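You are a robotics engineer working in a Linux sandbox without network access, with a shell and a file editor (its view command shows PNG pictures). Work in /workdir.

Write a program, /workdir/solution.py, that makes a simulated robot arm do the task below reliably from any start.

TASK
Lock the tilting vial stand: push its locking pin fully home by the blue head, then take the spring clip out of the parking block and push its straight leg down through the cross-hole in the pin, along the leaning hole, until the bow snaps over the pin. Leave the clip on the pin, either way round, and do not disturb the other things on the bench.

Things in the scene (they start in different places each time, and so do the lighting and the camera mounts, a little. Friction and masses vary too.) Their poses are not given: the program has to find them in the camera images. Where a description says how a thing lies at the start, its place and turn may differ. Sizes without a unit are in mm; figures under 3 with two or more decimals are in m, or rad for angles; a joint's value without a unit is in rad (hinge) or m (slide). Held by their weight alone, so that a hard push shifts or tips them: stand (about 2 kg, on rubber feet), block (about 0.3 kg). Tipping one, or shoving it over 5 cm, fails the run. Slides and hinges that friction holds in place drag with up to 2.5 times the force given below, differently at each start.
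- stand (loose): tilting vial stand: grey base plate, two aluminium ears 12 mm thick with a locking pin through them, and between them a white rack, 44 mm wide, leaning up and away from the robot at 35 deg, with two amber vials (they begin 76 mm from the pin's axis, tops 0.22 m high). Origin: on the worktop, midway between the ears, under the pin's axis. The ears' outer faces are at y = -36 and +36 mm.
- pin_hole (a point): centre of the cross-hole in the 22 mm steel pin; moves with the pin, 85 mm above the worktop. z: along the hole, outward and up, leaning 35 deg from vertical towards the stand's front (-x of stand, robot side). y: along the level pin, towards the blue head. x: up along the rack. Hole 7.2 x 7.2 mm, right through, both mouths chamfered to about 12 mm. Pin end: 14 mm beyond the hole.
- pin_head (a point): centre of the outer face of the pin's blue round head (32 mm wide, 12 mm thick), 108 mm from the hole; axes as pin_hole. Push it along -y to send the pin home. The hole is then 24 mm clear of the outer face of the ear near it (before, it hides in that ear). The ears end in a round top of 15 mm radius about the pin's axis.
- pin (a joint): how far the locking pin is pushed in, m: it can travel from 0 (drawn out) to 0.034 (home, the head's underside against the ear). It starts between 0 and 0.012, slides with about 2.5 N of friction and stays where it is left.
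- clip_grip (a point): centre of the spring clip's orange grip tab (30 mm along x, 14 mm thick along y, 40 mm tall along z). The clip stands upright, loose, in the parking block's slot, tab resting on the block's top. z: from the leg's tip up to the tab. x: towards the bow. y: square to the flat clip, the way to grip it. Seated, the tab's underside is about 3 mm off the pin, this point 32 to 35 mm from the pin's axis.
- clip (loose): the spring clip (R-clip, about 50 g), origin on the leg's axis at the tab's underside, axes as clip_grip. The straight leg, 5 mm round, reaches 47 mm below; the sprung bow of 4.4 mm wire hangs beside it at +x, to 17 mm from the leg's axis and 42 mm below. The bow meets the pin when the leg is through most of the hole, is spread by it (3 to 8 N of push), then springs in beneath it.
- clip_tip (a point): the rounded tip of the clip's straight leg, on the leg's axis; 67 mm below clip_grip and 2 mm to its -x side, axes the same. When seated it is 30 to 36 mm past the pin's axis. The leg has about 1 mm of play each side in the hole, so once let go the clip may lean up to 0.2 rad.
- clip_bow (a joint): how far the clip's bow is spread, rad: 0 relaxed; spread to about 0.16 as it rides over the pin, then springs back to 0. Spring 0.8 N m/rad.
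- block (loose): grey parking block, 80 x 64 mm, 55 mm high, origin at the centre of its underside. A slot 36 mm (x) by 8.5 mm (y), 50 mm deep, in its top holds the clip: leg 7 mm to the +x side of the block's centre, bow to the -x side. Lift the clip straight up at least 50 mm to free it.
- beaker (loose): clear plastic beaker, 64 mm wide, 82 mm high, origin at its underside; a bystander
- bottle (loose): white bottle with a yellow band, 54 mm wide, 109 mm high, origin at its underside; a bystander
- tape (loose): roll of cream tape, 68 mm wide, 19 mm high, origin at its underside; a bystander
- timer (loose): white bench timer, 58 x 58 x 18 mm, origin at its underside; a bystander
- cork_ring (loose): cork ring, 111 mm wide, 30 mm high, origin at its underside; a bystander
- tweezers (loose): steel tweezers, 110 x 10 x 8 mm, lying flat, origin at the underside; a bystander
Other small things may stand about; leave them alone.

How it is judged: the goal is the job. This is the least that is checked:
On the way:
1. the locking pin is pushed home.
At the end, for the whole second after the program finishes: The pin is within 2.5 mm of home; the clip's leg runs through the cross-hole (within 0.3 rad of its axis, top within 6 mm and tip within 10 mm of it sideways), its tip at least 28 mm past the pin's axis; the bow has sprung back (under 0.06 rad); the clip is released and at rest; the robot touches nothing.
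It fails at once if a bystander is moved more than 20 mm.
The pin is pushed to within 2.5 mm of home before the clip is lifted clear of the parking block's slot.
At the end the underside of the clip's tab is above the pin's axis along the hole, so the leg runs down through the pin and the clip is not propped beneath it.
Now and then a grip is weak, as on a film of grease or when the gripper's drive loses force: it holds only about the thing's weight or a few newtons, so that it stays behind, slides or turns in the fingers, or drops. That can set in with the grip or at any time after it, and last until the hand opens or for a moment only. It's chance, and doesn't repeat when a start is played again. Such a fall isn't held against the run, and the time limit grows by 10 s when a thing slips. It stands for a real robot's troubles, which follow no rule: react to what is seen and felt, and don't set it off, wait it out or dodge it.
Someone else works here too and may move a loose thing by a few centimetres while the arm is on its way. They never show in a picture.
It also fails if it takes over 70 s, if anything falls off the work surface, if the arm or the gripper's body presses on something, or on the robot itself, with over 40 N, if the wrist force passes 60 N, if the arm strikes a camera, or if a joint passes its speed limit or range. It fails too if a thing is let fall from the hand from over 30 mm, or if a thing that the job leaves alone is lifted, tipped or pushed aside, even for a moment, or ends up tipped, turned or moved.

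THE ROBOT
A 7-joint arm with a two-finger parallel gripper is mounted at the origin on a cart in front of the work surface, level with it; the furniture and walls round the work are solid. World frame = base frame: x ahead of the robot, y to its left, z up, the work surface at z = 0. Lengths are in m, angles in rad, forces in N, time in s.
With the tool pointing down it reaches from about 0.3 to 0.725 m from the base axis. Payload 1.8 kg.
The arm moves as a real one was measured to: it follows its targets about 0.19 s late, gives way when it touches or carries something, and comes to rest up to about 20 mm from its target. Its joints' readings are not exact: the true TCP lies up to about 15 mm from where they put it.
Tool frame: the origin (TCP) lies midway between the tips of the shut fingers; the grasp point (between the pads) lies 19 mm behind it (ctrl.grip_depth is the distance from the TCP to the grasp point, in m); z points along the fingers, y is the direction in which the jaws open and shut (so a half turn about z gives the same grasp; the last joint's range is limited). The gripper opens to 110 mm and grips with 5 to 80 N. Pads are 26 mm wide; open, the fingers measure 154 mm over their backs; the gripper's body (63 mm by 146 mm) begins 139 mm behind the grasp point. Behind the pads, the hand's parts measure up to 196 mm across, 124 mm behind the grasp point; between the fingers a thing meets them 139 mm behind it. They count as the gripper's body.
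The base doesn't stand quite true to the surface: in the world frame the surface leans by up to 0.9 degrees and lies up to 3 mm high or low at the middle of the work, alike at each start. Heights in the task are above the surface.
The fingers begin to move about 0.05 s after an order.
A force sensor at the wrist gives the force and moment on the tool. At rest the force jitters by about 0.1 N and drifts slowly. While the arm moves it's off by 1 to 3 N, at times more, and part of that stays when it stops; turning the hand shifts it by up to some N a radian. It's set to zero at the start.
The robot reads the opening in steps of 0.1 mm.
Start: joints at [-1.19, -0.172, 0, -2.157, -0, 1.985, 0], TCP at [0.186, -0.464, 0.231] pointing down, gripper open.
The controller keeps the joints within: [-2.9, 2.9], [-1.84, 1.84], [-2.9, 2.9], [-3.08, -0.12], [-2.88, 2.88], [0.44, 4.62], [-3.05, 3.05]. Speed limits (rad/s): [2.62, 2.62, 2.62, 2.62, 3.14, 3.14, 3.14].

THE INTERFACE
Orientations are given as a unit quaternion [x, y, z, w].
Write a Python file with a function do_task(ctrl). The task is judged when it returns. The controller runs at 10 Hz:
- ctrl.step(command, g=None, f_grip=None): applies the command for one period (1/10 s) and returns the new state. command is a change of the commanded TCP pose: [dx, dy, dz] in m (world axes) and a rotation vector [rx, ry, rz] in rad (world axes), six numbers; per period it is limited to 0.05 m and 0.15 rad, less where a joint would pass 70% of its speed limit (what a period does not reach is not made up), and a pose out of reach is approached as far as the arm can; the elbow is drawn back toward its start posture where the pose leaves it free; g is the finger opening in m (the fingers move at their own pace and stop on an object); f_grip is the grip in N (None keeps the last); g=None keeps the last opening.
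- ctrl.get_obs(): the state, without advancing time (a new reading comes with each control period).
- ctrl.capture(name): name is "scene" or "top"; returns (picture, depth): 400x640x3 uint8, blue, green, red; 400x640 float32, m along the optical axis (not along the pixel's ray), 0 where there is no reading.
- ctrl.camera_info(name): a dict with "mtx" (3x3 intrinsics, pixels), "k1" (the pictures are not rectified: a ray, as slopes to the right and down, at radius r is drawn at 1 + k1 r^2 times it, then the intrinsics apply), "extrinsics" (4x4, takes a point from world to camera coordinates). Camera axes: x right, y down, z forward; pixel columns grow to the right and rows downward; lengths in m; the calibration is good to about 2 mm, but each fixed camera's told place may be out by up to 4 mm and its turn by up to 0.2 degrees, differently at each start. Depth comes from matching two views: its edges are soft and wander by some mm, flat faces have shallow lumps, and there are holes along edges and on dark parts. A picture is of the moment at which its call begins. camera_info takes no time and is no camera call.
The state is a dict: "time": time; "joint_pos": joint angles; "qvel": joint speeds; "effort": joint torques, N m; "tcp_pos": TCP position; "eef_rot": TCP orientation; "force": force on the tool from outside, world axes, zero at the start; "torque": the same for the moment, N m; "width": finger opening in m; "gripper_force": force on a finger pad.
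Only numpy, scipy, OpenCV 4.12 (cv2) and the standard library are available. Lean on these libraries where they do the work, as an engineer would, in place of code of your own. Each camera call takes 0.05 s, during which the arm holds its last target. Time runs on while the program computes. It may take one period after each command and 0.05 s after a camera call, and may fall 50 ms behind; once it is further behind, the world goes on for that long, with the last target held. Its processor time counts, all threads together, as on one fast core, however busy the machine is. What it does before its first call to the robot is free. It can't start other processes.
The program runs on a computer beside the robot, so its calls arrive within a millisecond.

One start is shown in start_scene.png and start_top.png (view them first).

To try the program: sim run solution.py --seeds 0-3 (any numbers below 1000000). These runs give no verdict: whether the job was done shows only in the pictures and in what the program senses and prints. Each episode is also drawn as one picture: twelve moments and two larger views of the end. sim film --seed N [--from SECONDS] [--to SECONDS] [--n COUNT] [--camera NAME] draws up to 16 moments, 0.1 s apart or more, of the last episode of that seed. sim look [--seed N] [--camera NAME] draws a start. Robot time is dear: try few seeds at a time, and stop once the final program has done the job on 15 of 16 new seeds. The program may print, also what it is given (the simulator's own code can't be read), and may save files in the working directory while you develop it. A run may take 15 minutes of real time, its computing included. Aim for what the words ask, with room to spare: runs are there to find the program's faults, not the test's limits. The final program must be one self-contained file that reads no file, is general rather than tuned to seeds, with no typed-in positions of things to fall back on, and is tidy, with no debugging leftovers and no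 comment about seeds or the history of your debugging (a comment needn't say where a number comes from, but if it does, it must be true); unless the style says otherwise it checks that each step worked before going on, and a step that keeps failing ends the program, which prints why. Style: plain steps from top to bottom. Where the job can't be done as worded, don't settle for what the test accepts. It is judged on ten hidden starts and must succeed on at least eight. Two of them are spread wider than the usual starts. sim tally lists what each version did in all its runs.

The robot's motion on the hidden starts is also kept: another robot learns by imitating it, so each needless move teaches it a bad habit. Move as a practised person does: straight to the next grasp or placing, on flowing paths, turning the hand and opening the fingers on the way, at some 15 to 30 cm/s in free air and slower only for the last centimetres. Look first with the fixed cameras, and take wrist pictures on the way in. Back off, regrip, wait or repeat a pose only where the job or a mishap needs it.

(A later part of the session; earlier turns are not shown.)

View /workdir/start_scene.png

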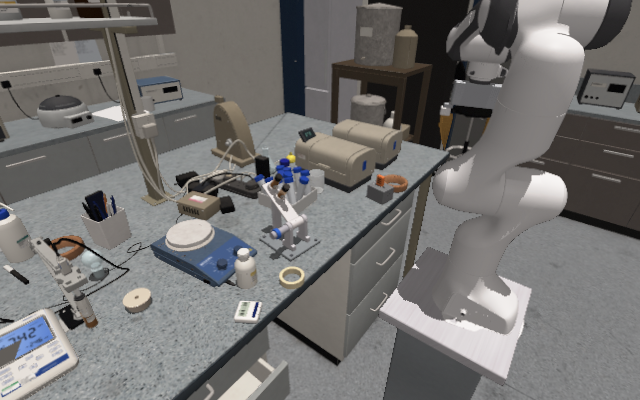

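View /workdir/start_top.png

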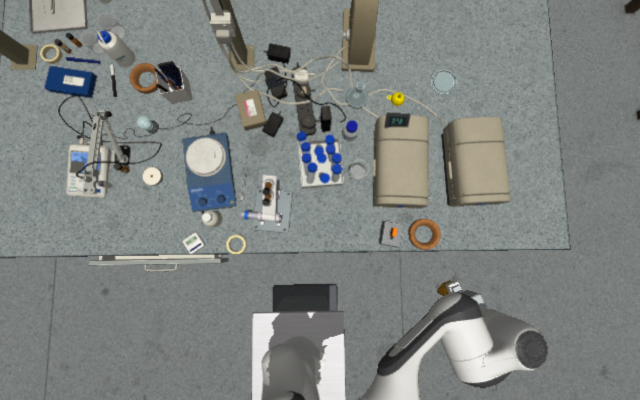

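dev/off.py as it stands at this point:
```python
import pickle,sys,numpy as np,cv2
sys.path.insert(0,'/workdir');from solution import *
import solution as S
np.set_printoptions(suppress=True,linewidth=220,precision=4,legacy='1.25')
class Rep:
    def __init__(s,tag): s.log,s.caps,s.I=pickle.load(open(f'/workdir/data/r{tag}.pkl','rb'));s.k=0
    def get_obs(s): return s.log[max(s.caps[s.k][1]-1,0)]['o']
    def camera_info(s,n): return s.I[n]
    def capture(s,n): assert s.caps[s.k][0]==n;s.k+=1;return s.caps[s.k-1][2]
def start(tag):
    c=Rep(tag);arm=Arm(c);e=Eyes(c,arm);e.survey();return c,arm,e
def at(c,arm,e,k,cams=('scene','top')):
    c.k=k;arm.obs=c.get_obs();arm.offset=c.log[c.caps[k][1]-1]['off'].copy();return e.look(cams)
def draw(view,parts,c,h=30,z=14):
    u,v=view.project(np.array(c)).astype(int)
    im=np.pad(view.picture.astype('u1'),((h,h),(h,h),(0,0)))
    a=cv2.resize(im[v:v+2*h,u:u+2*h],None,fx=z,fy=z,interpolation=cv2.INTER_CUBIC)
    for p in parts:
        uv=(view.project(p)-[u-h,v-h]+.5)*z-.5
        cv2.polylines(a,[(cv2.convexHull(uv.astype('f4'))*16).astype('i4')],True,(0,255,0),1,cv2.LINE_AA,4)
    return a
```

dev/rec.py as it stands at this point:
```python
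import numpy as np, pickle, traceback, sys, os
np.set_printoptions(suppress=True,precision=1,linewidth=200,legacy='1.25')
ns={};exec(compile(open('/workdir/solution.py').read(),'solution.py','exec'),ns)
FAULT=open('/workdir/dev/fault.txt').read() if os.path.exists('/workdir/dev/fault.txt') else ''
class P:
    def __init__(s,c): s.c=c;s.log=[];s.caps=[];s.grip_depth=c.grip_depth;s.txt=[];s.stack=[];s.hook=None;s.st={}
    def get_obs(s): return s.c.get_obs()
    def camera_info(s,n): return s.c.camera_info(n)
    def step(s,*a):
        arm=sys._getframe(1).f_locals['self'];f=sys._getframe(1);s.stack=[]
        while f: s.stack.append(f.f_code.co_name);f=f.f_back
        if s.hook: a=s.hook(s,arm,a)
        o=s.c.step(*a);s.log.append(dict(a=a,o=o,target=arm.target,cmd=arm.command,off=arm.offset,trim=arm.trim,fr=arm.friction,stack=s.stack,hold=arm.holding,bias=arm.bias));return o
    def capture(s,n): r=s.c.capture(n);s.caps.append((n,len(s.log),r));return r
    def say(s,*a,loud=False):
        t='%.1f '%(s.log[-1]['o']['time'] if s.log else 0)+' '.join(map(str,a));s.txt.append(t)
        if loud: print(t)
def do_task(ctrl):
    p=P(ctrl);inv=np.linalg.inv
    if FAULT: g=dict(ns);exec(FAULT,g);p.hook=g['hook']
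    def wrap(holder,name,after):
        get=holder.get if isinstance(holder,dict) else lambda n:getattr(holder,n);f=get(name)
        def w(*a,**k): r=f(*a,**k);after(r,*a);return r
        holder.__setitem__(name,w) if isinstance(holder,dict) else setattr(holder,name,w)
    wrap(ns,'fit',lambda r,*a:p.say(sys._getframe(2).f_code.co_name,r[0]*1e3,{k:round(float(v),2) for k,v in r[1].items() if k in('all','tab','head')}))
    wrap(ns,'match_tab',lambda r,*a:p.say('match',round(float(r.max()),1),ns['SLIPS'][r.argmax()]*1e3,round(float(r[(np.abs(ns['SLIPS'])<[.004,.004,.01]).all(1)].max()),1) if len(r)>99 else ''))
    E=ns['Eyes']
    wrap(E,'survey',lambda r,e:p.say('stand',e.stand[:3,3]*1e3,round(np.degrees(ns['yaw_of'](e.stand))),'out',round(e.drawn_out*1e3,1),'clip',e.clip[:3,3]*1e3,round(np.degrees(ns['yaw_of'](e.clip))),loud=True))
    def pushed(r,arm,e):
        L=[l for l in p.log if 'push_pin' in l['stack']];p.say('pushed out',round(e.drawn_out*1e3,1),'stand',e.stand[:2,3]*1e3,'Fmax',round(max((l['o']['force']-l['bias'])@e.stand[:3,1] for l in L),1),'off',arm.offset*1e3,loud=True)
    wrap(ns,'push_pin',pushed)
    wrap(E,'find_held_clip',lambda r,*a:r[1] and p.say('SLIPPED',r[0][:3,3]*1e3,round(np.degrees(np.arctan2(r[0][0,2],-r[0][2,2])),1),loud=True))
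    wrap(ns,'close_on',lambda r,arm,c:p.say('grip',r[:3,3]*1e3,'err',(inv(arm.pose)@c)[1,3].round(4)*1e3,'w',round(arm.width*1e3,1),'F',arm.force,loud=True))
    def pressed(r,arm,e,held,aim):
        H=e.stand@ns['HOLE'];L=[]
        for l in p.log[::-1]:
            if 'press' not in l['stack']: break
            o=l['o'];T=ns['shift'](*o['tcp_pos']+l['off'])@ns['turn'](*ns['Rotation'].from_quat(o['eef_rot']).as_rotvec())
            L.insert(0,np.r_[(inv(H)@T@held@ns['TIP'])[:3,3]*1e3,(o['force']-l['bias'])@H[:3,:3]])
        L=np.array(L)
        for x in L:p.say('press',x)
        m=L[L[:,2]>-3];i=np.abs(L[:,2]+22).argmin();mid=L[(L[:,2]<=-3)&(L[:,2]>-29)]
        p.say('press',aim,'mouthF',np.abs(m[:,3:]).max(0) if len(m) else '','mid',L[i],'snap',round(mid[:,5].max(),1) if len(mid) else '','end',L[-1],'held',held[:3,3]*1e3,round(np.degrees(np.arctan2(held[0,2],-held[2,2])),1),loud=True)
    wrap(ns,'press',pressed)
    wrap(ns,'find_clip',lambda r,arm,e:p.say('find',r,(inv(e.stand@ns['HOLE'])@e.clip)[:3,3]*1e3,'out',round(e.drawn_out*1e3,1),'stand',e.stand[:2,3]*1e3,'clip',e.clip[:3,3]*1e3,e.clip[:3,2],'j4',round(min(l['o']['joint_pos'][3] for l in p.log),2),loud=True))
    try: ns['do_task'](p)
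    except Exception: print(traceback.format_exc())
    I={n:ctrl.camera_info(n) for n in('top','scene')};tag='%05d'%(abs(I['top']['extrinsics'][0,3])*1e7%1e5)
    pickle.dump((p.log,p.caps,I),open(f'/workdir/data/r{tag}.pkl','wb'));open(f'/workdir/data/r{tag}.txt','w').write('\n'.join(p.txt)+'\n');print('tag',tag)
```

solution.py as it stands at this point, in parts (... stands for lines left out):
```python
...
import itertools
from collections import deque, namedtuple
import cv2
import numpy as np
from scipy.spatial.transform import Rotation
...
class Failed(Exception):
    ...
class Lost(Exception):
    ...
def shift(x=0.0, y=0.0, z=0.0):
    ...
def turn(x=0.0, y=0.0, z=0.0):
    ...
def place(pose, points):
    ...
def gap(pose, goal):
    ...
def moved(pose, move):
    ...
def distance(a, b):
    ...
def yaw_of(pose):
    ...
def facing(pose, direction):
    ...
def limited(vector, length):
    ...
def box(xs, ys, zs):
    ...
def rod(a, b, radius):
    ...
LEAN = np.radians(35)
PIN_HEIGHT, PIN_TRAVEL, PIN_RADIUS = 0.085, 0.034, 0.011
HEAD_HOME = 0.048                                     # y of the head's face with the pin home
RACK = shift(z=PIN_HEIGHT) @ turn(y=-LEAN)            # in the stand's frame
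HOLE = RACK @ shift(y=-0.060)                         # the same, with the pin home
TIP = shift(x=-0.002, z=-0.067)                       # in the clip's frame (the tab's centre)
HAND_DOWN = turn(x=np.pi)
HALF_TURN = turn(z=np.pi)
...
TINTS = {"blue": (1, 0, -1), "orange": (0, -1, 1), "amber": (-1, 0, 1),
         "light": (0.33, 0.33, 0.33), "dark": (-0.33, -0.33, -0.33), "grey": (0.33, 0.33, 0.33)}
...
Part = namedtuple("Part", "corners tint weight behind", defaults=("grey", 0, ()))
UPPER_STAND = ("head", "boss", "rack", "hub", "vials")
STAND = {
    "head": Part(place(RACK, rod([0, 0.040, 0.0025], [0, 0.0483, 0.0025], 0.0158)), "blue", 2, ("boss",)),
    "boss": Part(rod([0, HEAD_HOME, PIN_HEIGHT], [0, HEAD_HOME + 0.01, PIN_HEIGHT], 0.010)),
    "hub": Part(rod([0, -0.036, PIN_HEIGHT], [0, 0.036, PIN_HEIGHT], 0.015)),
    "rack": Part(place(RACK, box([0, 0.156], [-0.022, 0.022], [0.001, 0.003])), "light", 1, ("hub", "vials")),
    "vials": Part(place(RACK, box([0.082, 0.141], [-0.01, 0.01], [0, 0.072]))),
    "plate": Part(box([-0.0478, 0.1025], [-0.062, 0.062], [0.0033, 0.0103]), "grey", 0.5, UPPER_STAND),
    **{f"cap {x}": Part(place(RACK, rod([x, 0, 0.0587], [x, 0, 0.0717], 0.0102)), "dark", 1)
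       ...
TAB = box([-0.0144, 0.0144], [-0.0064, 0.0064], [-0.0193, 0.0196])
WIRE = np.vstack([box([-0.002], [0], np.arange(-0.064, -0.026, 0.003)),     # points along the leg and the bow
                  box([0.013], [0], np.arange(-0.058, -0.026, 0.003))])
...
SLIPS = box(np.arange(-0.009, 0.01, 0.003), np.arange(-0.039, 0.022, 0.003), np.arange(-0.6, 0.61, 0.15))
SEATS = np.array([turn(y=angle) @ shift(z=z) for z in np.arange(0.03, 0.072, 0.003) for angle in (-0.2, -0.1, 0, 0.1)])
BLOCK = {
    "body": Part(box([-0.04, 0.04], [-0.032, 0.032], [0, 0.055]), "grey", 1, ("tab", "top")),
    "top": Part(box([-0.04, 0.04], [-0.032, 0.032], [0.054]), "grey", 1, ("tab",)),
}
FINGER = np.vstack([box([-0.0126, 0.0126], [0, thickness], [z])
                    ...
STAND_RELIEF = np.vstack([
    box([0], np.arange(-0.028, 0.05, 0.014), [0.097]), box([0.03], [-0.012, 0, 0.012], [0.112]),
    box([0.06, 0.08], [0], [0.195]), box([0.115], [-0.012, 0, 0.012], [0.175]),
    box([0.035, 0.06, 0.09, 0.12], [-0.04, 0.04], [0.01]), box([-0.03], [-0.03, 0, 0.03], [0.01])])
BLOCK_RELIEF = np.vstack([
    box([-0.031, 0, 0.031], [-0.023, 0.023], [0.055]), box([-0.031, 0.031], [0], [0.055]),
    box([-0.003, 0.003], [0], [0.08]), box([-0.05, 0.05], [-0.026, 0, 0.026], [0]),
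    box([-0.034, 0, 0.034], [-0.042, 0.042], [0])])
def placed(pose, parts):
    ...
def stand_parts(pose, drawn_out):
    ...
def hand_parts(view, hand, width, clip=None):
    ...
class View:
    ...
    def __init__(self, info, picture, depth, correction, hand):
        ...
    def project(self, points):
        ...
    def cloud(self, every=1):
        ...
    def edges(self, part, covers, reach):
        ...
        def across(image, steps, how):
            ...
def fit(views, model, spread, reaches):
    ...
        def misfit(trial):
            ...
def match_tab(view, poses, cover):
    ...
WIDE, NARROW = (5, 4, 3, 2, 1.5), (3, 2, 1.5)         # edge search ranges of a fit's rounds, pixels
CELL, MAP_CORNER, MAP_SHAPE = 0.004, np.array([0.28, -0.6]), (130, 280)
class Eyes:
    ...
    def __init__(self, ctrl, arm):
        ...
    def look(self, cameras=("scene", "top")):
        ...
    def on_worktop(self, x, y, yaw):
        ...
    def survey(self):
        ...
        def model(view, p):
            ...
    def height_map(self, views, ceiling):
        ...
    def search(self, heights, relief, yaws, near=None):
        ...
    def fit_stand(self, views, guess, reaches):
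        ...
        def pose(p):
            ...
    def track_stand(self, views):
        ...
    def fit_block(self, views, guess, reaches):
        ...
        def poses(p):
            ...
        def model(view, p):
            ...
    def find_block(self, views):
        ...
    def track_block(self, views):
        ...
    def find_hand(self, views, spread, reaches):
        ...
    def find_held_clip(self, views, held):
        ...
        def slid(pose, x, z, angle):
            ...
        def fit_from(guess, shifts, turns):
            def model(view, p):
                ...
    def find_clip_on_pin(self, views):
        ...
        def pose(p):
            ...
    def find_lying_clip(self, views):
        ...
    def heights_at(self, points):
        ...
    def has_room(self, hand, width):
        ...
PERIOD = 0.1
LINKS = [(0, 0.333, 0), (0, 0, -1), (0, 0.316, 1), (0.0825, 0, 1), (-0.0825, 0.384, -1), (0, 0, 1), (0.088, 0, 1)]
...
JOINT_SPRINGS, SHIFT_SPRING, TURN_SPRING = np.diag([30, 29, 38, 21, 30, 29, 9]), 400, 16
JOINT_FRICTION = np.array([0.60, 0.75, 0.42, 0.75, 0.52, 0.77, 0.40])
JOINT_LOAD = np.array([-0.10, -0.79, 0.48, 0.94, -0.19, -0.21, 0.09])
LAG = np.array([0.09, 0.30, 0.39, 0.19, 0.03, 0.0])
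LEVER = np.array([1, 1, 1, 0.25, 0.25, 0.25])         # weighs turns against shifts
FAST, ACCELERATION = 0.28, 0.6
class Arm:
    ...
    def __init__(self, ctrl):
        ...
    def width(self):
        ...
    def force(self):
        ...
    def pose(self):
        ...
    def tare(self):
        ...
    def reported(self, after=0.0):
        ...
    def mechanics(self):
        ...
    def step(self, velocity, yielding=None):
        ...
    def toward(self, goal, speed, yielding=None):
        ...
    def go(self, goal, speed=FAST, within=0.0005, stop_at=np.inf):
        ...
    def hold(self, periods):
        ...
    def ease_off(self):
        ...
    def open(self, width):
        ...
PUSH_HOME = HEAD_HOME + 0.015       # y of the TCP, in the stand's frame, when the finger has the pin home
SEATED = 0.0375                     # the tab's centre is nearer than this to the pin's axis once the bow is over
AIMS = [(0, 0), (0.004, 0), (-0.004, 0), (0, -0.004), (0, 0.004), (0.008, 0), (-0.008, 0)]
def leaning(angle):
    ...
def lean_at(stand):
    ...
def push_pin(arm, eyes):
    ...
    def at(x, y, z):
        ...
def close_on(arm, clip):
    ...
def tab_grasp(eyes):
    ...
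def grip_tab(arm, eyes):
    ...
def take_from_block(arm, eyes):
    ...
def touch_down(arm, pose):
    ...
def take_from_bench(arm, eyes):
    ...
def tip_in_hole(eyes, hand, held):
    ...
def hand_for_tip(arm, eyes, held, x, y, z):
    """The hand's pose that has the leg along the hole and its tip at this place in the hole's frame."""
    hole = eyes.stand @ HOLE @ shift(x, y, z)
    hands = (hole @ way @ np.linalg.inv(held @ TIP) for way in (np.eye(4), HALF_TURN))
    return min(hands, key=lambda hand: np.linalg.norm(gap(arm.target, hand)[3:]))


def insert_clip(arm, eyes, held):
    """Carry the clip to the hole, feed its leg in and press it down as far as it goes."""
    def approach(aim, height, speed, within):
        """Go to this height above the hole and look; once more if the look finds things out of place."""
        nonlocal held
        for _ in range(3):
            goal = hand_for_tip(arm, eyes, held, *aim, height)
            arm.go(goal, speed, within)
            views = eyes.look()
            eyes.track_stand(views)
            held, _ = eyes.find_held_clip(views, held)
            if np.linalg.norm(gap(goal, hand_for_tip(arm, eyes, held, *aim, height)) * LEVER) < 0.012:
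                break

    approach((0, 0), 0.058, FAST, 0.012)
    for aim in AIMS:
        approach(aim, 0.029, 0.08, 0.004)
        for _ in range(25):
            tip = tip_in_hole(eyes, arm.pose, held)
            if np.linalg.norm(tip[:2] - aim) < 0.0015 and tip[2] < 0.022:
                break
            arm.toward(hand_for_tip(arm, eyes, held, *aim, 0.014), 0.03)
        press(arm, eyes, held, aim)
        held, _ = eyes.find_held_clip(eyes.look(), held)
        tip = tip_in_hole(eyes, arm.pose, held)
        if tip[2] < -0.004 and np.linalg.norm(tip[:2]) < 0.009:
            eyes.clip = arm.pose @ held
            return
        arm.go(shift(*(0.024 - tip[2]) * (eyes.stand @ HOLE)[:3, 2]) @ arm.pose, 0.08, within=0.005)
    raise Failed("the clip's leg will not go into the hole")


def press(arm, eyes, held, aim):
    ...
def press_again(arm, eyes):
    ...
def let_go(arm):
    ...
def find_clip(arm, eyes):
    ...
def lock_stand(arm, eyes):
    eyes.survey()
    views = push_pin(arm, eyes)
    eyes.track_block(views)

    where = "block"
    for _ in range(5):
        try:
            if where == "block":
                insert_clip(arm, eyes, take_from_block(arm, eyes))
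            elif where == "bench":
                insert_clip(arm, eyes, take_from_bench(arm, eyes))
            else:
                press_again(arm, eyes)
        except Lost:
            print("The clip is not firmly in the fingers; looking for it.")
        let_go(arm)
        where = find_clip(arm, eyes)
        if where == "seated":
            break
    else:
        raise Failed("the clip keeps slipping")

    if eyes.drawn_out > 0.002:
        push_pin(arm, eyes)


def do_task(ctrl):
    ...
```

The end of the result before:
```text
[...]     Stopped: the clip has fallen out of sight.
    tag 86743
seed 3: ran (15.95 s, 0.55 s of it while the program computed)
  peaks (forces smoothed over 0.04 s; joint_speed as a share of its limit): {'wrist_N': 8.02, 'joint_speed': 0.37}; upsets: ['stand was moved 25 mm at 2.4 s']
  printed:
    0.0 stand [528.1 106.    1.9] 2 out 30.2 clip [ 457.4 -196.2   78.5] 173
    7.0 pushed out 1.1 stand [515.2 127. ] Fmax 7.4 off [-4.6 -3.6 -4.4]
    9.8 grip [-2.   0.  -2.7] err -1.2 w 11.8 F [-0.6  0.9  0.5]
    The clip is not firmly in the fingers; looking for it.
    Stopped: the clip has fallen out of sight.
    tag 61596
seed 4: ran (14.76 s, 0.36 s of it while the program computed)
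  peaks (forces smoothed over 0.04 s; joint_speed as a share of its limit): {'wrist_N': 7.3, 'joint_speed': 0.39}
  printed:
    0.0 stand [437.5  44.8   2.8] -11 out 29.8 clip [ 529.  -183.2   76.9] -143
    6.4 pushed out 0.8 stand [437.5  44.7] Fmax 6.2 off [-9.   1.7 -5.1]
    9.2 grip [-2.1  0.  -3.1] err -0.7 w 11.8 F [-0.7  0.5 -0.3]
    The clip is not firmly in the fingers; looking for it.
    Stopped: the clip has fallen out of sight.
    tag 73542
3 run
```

```bash
cd /workdir; cat > dev/last.py <<'E'
from off import *
R=[]
for t in sys.argv[1:]:
    c=Rep(t);s,tp=[x for x in c.caps if x[0]=='scene'][-1][2][0],[x for x in c.caps if x[0]=='top'][-1][2][0]
    R.append(np.hstack([cv2.resize(tp[160:290,220:440],None,fx=4,fy=4,interpolation=cv2.INTER_CUBIC),cv2.resize(s[150:280,230:450],None,fx=4,fy=4,interpolation=cv2.INTER_CUBIC)]))
cv2.imwrite('pics/v.png',np.vstack(R))
E
python3 dev/last.py 86743 61596 73542; tail -n 7 data/r86743.txt data/r61596.txt data/r73542.txt
```

View /workdir/pics/v.png

```text
==> data/r86743.txt <==
12.3 fit_block [  3.5 -11.1  -0.  -70.8   0. ] {'tab': 0.0, 'all': 0.48}
12.3 fit_block [ 13.2  -5.   -0.  -68.8   0. ] {'tab': 0.0, 'all': 0.66}
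13.6 fit_stand [ 0.  -0.   0.7 -1.2] {'head': 0.91, 'all': 0.86}
13.6 match -99.0 [  -9.  -39. -600.] 
13.6 fit_block [-0.1  0.1 -0.   3.8  0. ] {'tab': 0.0, 'all': 0.67}
13.6 fit_block [  7.3   0.9  -0.  115.6   0. ] {'tab': 0.0, 'all': 0.43}
13.6 fit_block [ 13.1  -9.   -0.  122.2   0. ] {'tab': 0.0, 'all': 0.65}

==> data/r61596.txt <==
12.8 fit_block [ -0.9   1.1  -0.  133.2   0. ] {'tab': 0.0, 'all': 0.65}
12.8 fit_block [   0.1    0.1   -0.  -162.     0. ] {'tab': 0.0, 'all': 0.35}
14.2 fit_stand [-0.   0.  -0.4  0. ] {'head': 0.92, 'all': 0.87}
14.2 match -111.6 [  -9.  -39. -600.] 
14.2 fit_block [-0.2  1.1 -0.  11.2  0. ] {'tab': 0.0, 'all': 0.66}
14.2 fit_block [  2.5 -10.3  -0.  -28.3  -0.2] {'tab': 0.0, 'all': 0.47}
14.2 fit_block [ 11.   -2.9  -0.  -29.8   0. ] {'tab': 0.0, 'all': 0.66}

==> data/r73542.txt <==
11.9 fit_block [ -0.    2.8   0.  -79.8   0. ] {'tab': 0.0, 'all': 0.6}
11.9 fit_block [ -2.   -8.4   0.  -71.2  -0.2] {'tab': 0.03, 'all': 0.53}
13.1 fit_stand [ 0.2 -0.2  2.3  0.4] {'head': 0.92, 'all': 0.89}
13.1 match -104.6 [  -9.  -39. -600.] 
13.1 fit_block [ -0.6  -0.    0.  -14.1   0. ] {'tab': 0.0, 'all': 0.6}
13.1 fit_block [  3.7  -1.4   0.  307.2   0. ] {'tab': 0.0, 'all': 0.62}
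13.1 fit_block [ 5.7 -6.2 -0.  30.5 -0. ] {'tab': 0.0, 'all': 0.4}
```

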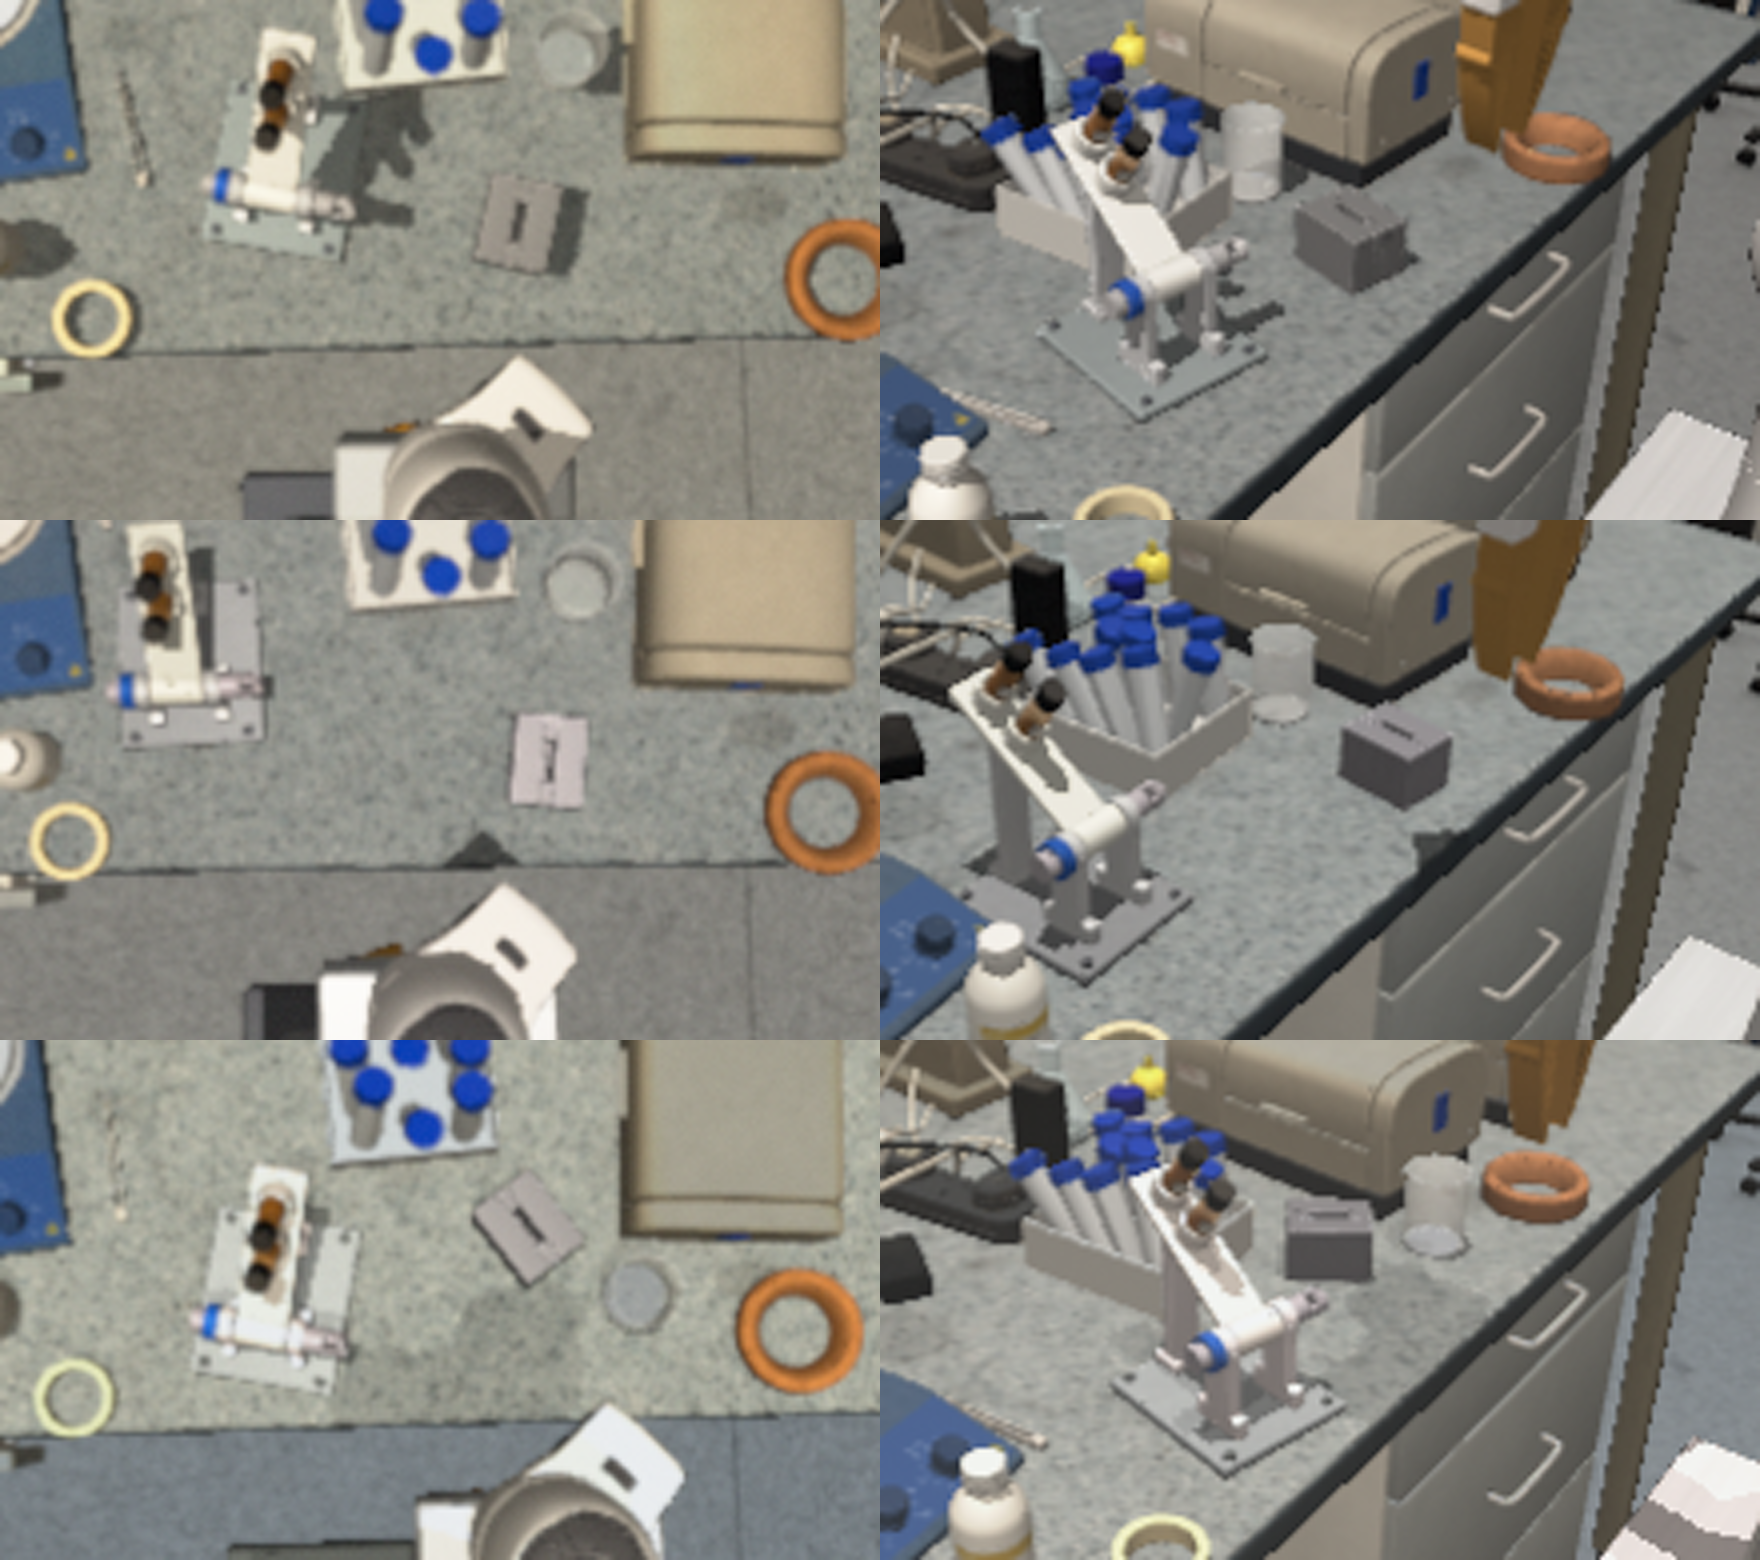

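```bash
cd /workdir; python3 - <<'E'
import pickle
for t in('86743','61596','73542'):
    L=pickle.load(open(f'data/r{t}.pkl','rb'))[0]
    print([(round(l['o']['time'],1),l['o']['tcp_pos'].round(3).tolist()) for l in L if l['a'][1]==0.03][:1])
E
sim film --seed 3 --from 10.9 --to 12.4 --n 16 --camera scene; sim tally | tail -5
```

```text
[(10.9, [0.466, -0.095, 0.182])]
[(11.4, [0.464, -0.022, 0.186])]
[(10.5, [0.511, -0.154, 0.177])]
picture: /workdir/pics/part_1_3.png
version 4, dev/rec.py: 1 runs, on seeds 0; peak wrist force 21 N, highest fall 656 mm, largest shift of a thing to be left alone 6 mm
version 5, dev/rec.py: 2 runs, on seeds 0-1; peak wrist force 18 N, highest fall 0 mm, largest shift of a thing to be left alone 7 mm
version 6, dev/rec.py: 12 runs, on seeds 2-13; peak wrist force 18 N, highest fall 0 mm, largest shift of a thing to be left alone 9 mm
version 7, dev/rec.py: 3 runs, on seeds 2-4; peak wrist force 10 N, highest fall 798 mm, largest shift of a thing to be left alone 1 mm
The program as it stands hasn't run.
```

View /workdir/pics/part_1_3.png

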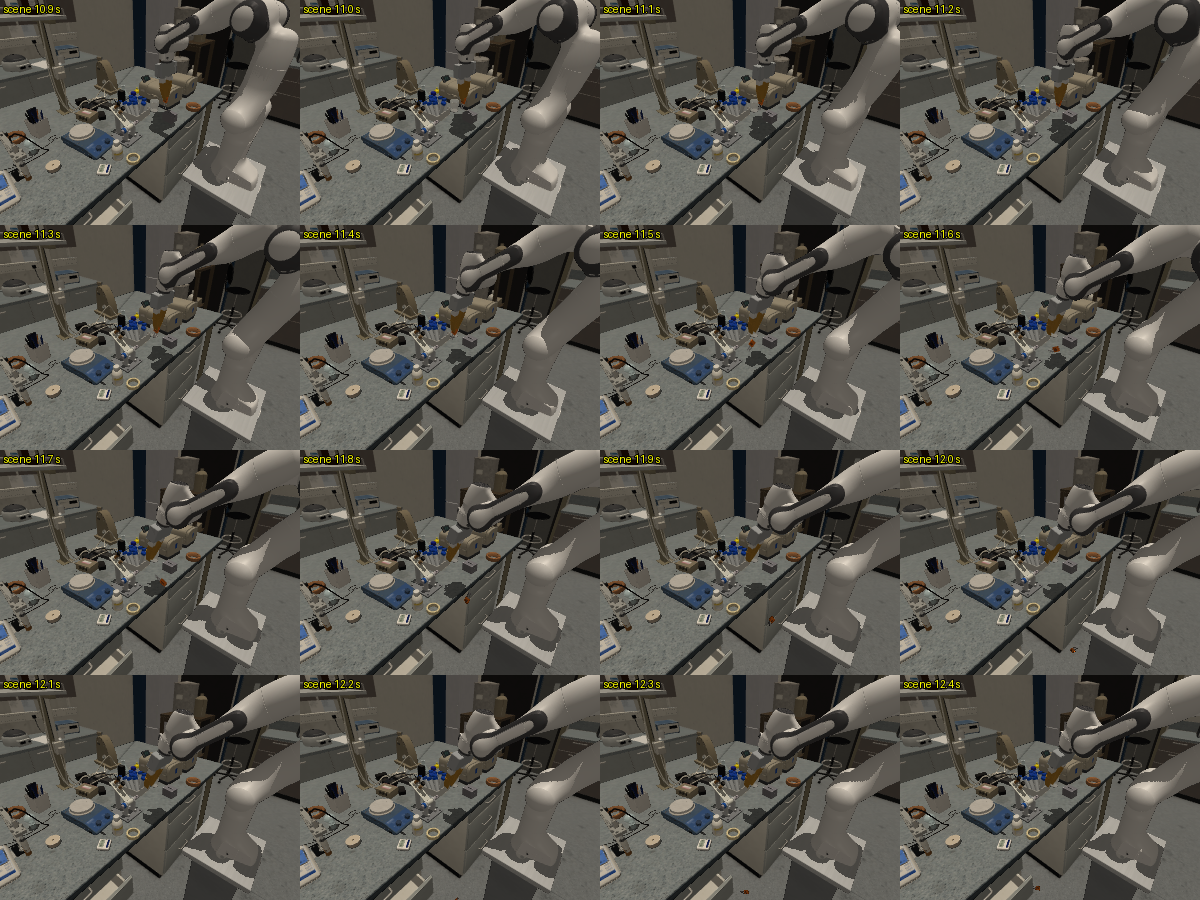

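```bash
cd /workdir; sed -i "s/if FAULT: g=dict(ns);exec(FAULT,g);p.hook=g\['hook'\]/if FAULT: g=dict(ns);g['ns']=ns;exec(FAULT,g);p.hook=g.get('hook')/" dev/rec.py; cat > dev/f_bench.txt <<'E'
orig=ns['insert_clip']
def ins(arm,eyes,held,st=[]):
    if st: return orig(arm,eyes,held)
    st.append(1);r=np.random.default_rng(int(eyes.stand[0,3]*1e3)//5)
    y=.5*(eyes.stand[1,3]-.06+eyes.block[1,3]);R=turn(z=r.uniform(-.8,.8))@turn(x=r.choice([-.3,.3]))@HAND_DOWN
    arm.go(shift(.47,y,.16)@R,within=.02);arm.go(shift(.47,y,.085)@R);arm.hold(2);arm.open(.05);arm.hold(3);raise Lost
ns['insert_clip']=ins
E
cp dev/f_bench.txt dev/fault.txt; sim run dev/rec.py --seeds 9-10 | grep -v drawn
```

```text
seed 9: ran (39.79 s, 0.64 s of it while the program computed)
  peaks (forces smoothed over 0.04 s; joint_speed as a share of its limit): {'wrist_N': 12.32, 'joint_speed': 0.67}; upsets: ['stand was moved 22 mm at 3.1 s']
  printed:
    0.0 stand [566.1 101.    1.8] -8 out 29.9 clip [ 446.3 -288.7   79. ] 166
    6.8 pushed out 0.9 stand [547.1  90.4] Fmax 5.6 off [ 1.   1.  -3.3]
    9.8 grip [-1.4  0.  -2.8] err -0.6 w 11.8 F [-0.2 -0.2  1.4]
    The clip is not firmly in the fingers; looking for it.
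    15.1 find bench [-135.  -154.8    1. ] out 0.3 stand [547.1  90.5] clip [ 406.4 -106.1   12.4] [-0.1  1.   0. ] j4 -2.81
    19.9 grip [-0.9  0.  -8. ] err -0.5 w 27.5 F [-0.2 -0.2  2. ]
    26.1 grip [ 1.9  0.  -3.3] err -2.4 w 27.2 F [-0.   0.1  1.9]
    33.3 press (0, 0) mouthF [1.  0.5 0.5] mid [  3.1  -1.  -21.    1.8   0.8  -0. ] snap 1.5 end [  4.    1.6 -36.7  -0.6  -3.6  10.8] held [ 5.   0.  -4.5] 49.9
    34.3 find seated [-2.5  2.9 31.9] out 2.1 stand [546.9  90.4] clip [519.8  37.  112.2] [-0.7  0.1  0.7] j4 -2.81
    38.4 pushed out 1.0 stand [547.   90.4] Fmax 5.6 off [-2.3  5.6 -1.9]
    Done: the pin is home and the clip is seated.
    tag 40979
seed 10: ran (25.22 s, 0.67 s of it while the program computed)
  peaks (forces smoothed over 0.04 s; joint_speed as a share of its limit): {'wrist_N': 12.89, 'joint_speed': 0.39}
  printed:
    0.0 stand [455.5  -4.3   2.5] -12 out 26.6 clip [ 446.7 -311.2   77.6] 167
    6.3 pushed out -0.7 stand [455.3  -4.2] Fmax 6.3 off [-4.3  2.1 -5.2]
    9.0 grip [-1.5  0.  -3.5] err 0.6 w 11.8 F [-0.8  0.3 -0.5]
    The clip is not firmly in the fingers; looking for it.
    14.4 find bench [-35.3 -91.5 -69.7] out -0.7 stand [455.5  -4.2] clip [ 433.5 -154.6   10.4] [0.1 1.  0. ] j4 -2.91
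    19.0 grip [ 0.3  0.  -6.9] err -0.3 w 27.6 F [-0.1 -0.5  3. ]
    The clip is not firmly in the fingers; looking for it.
    Stopped: the stand is no longer to be seen.
    tag 10117
2 run
```

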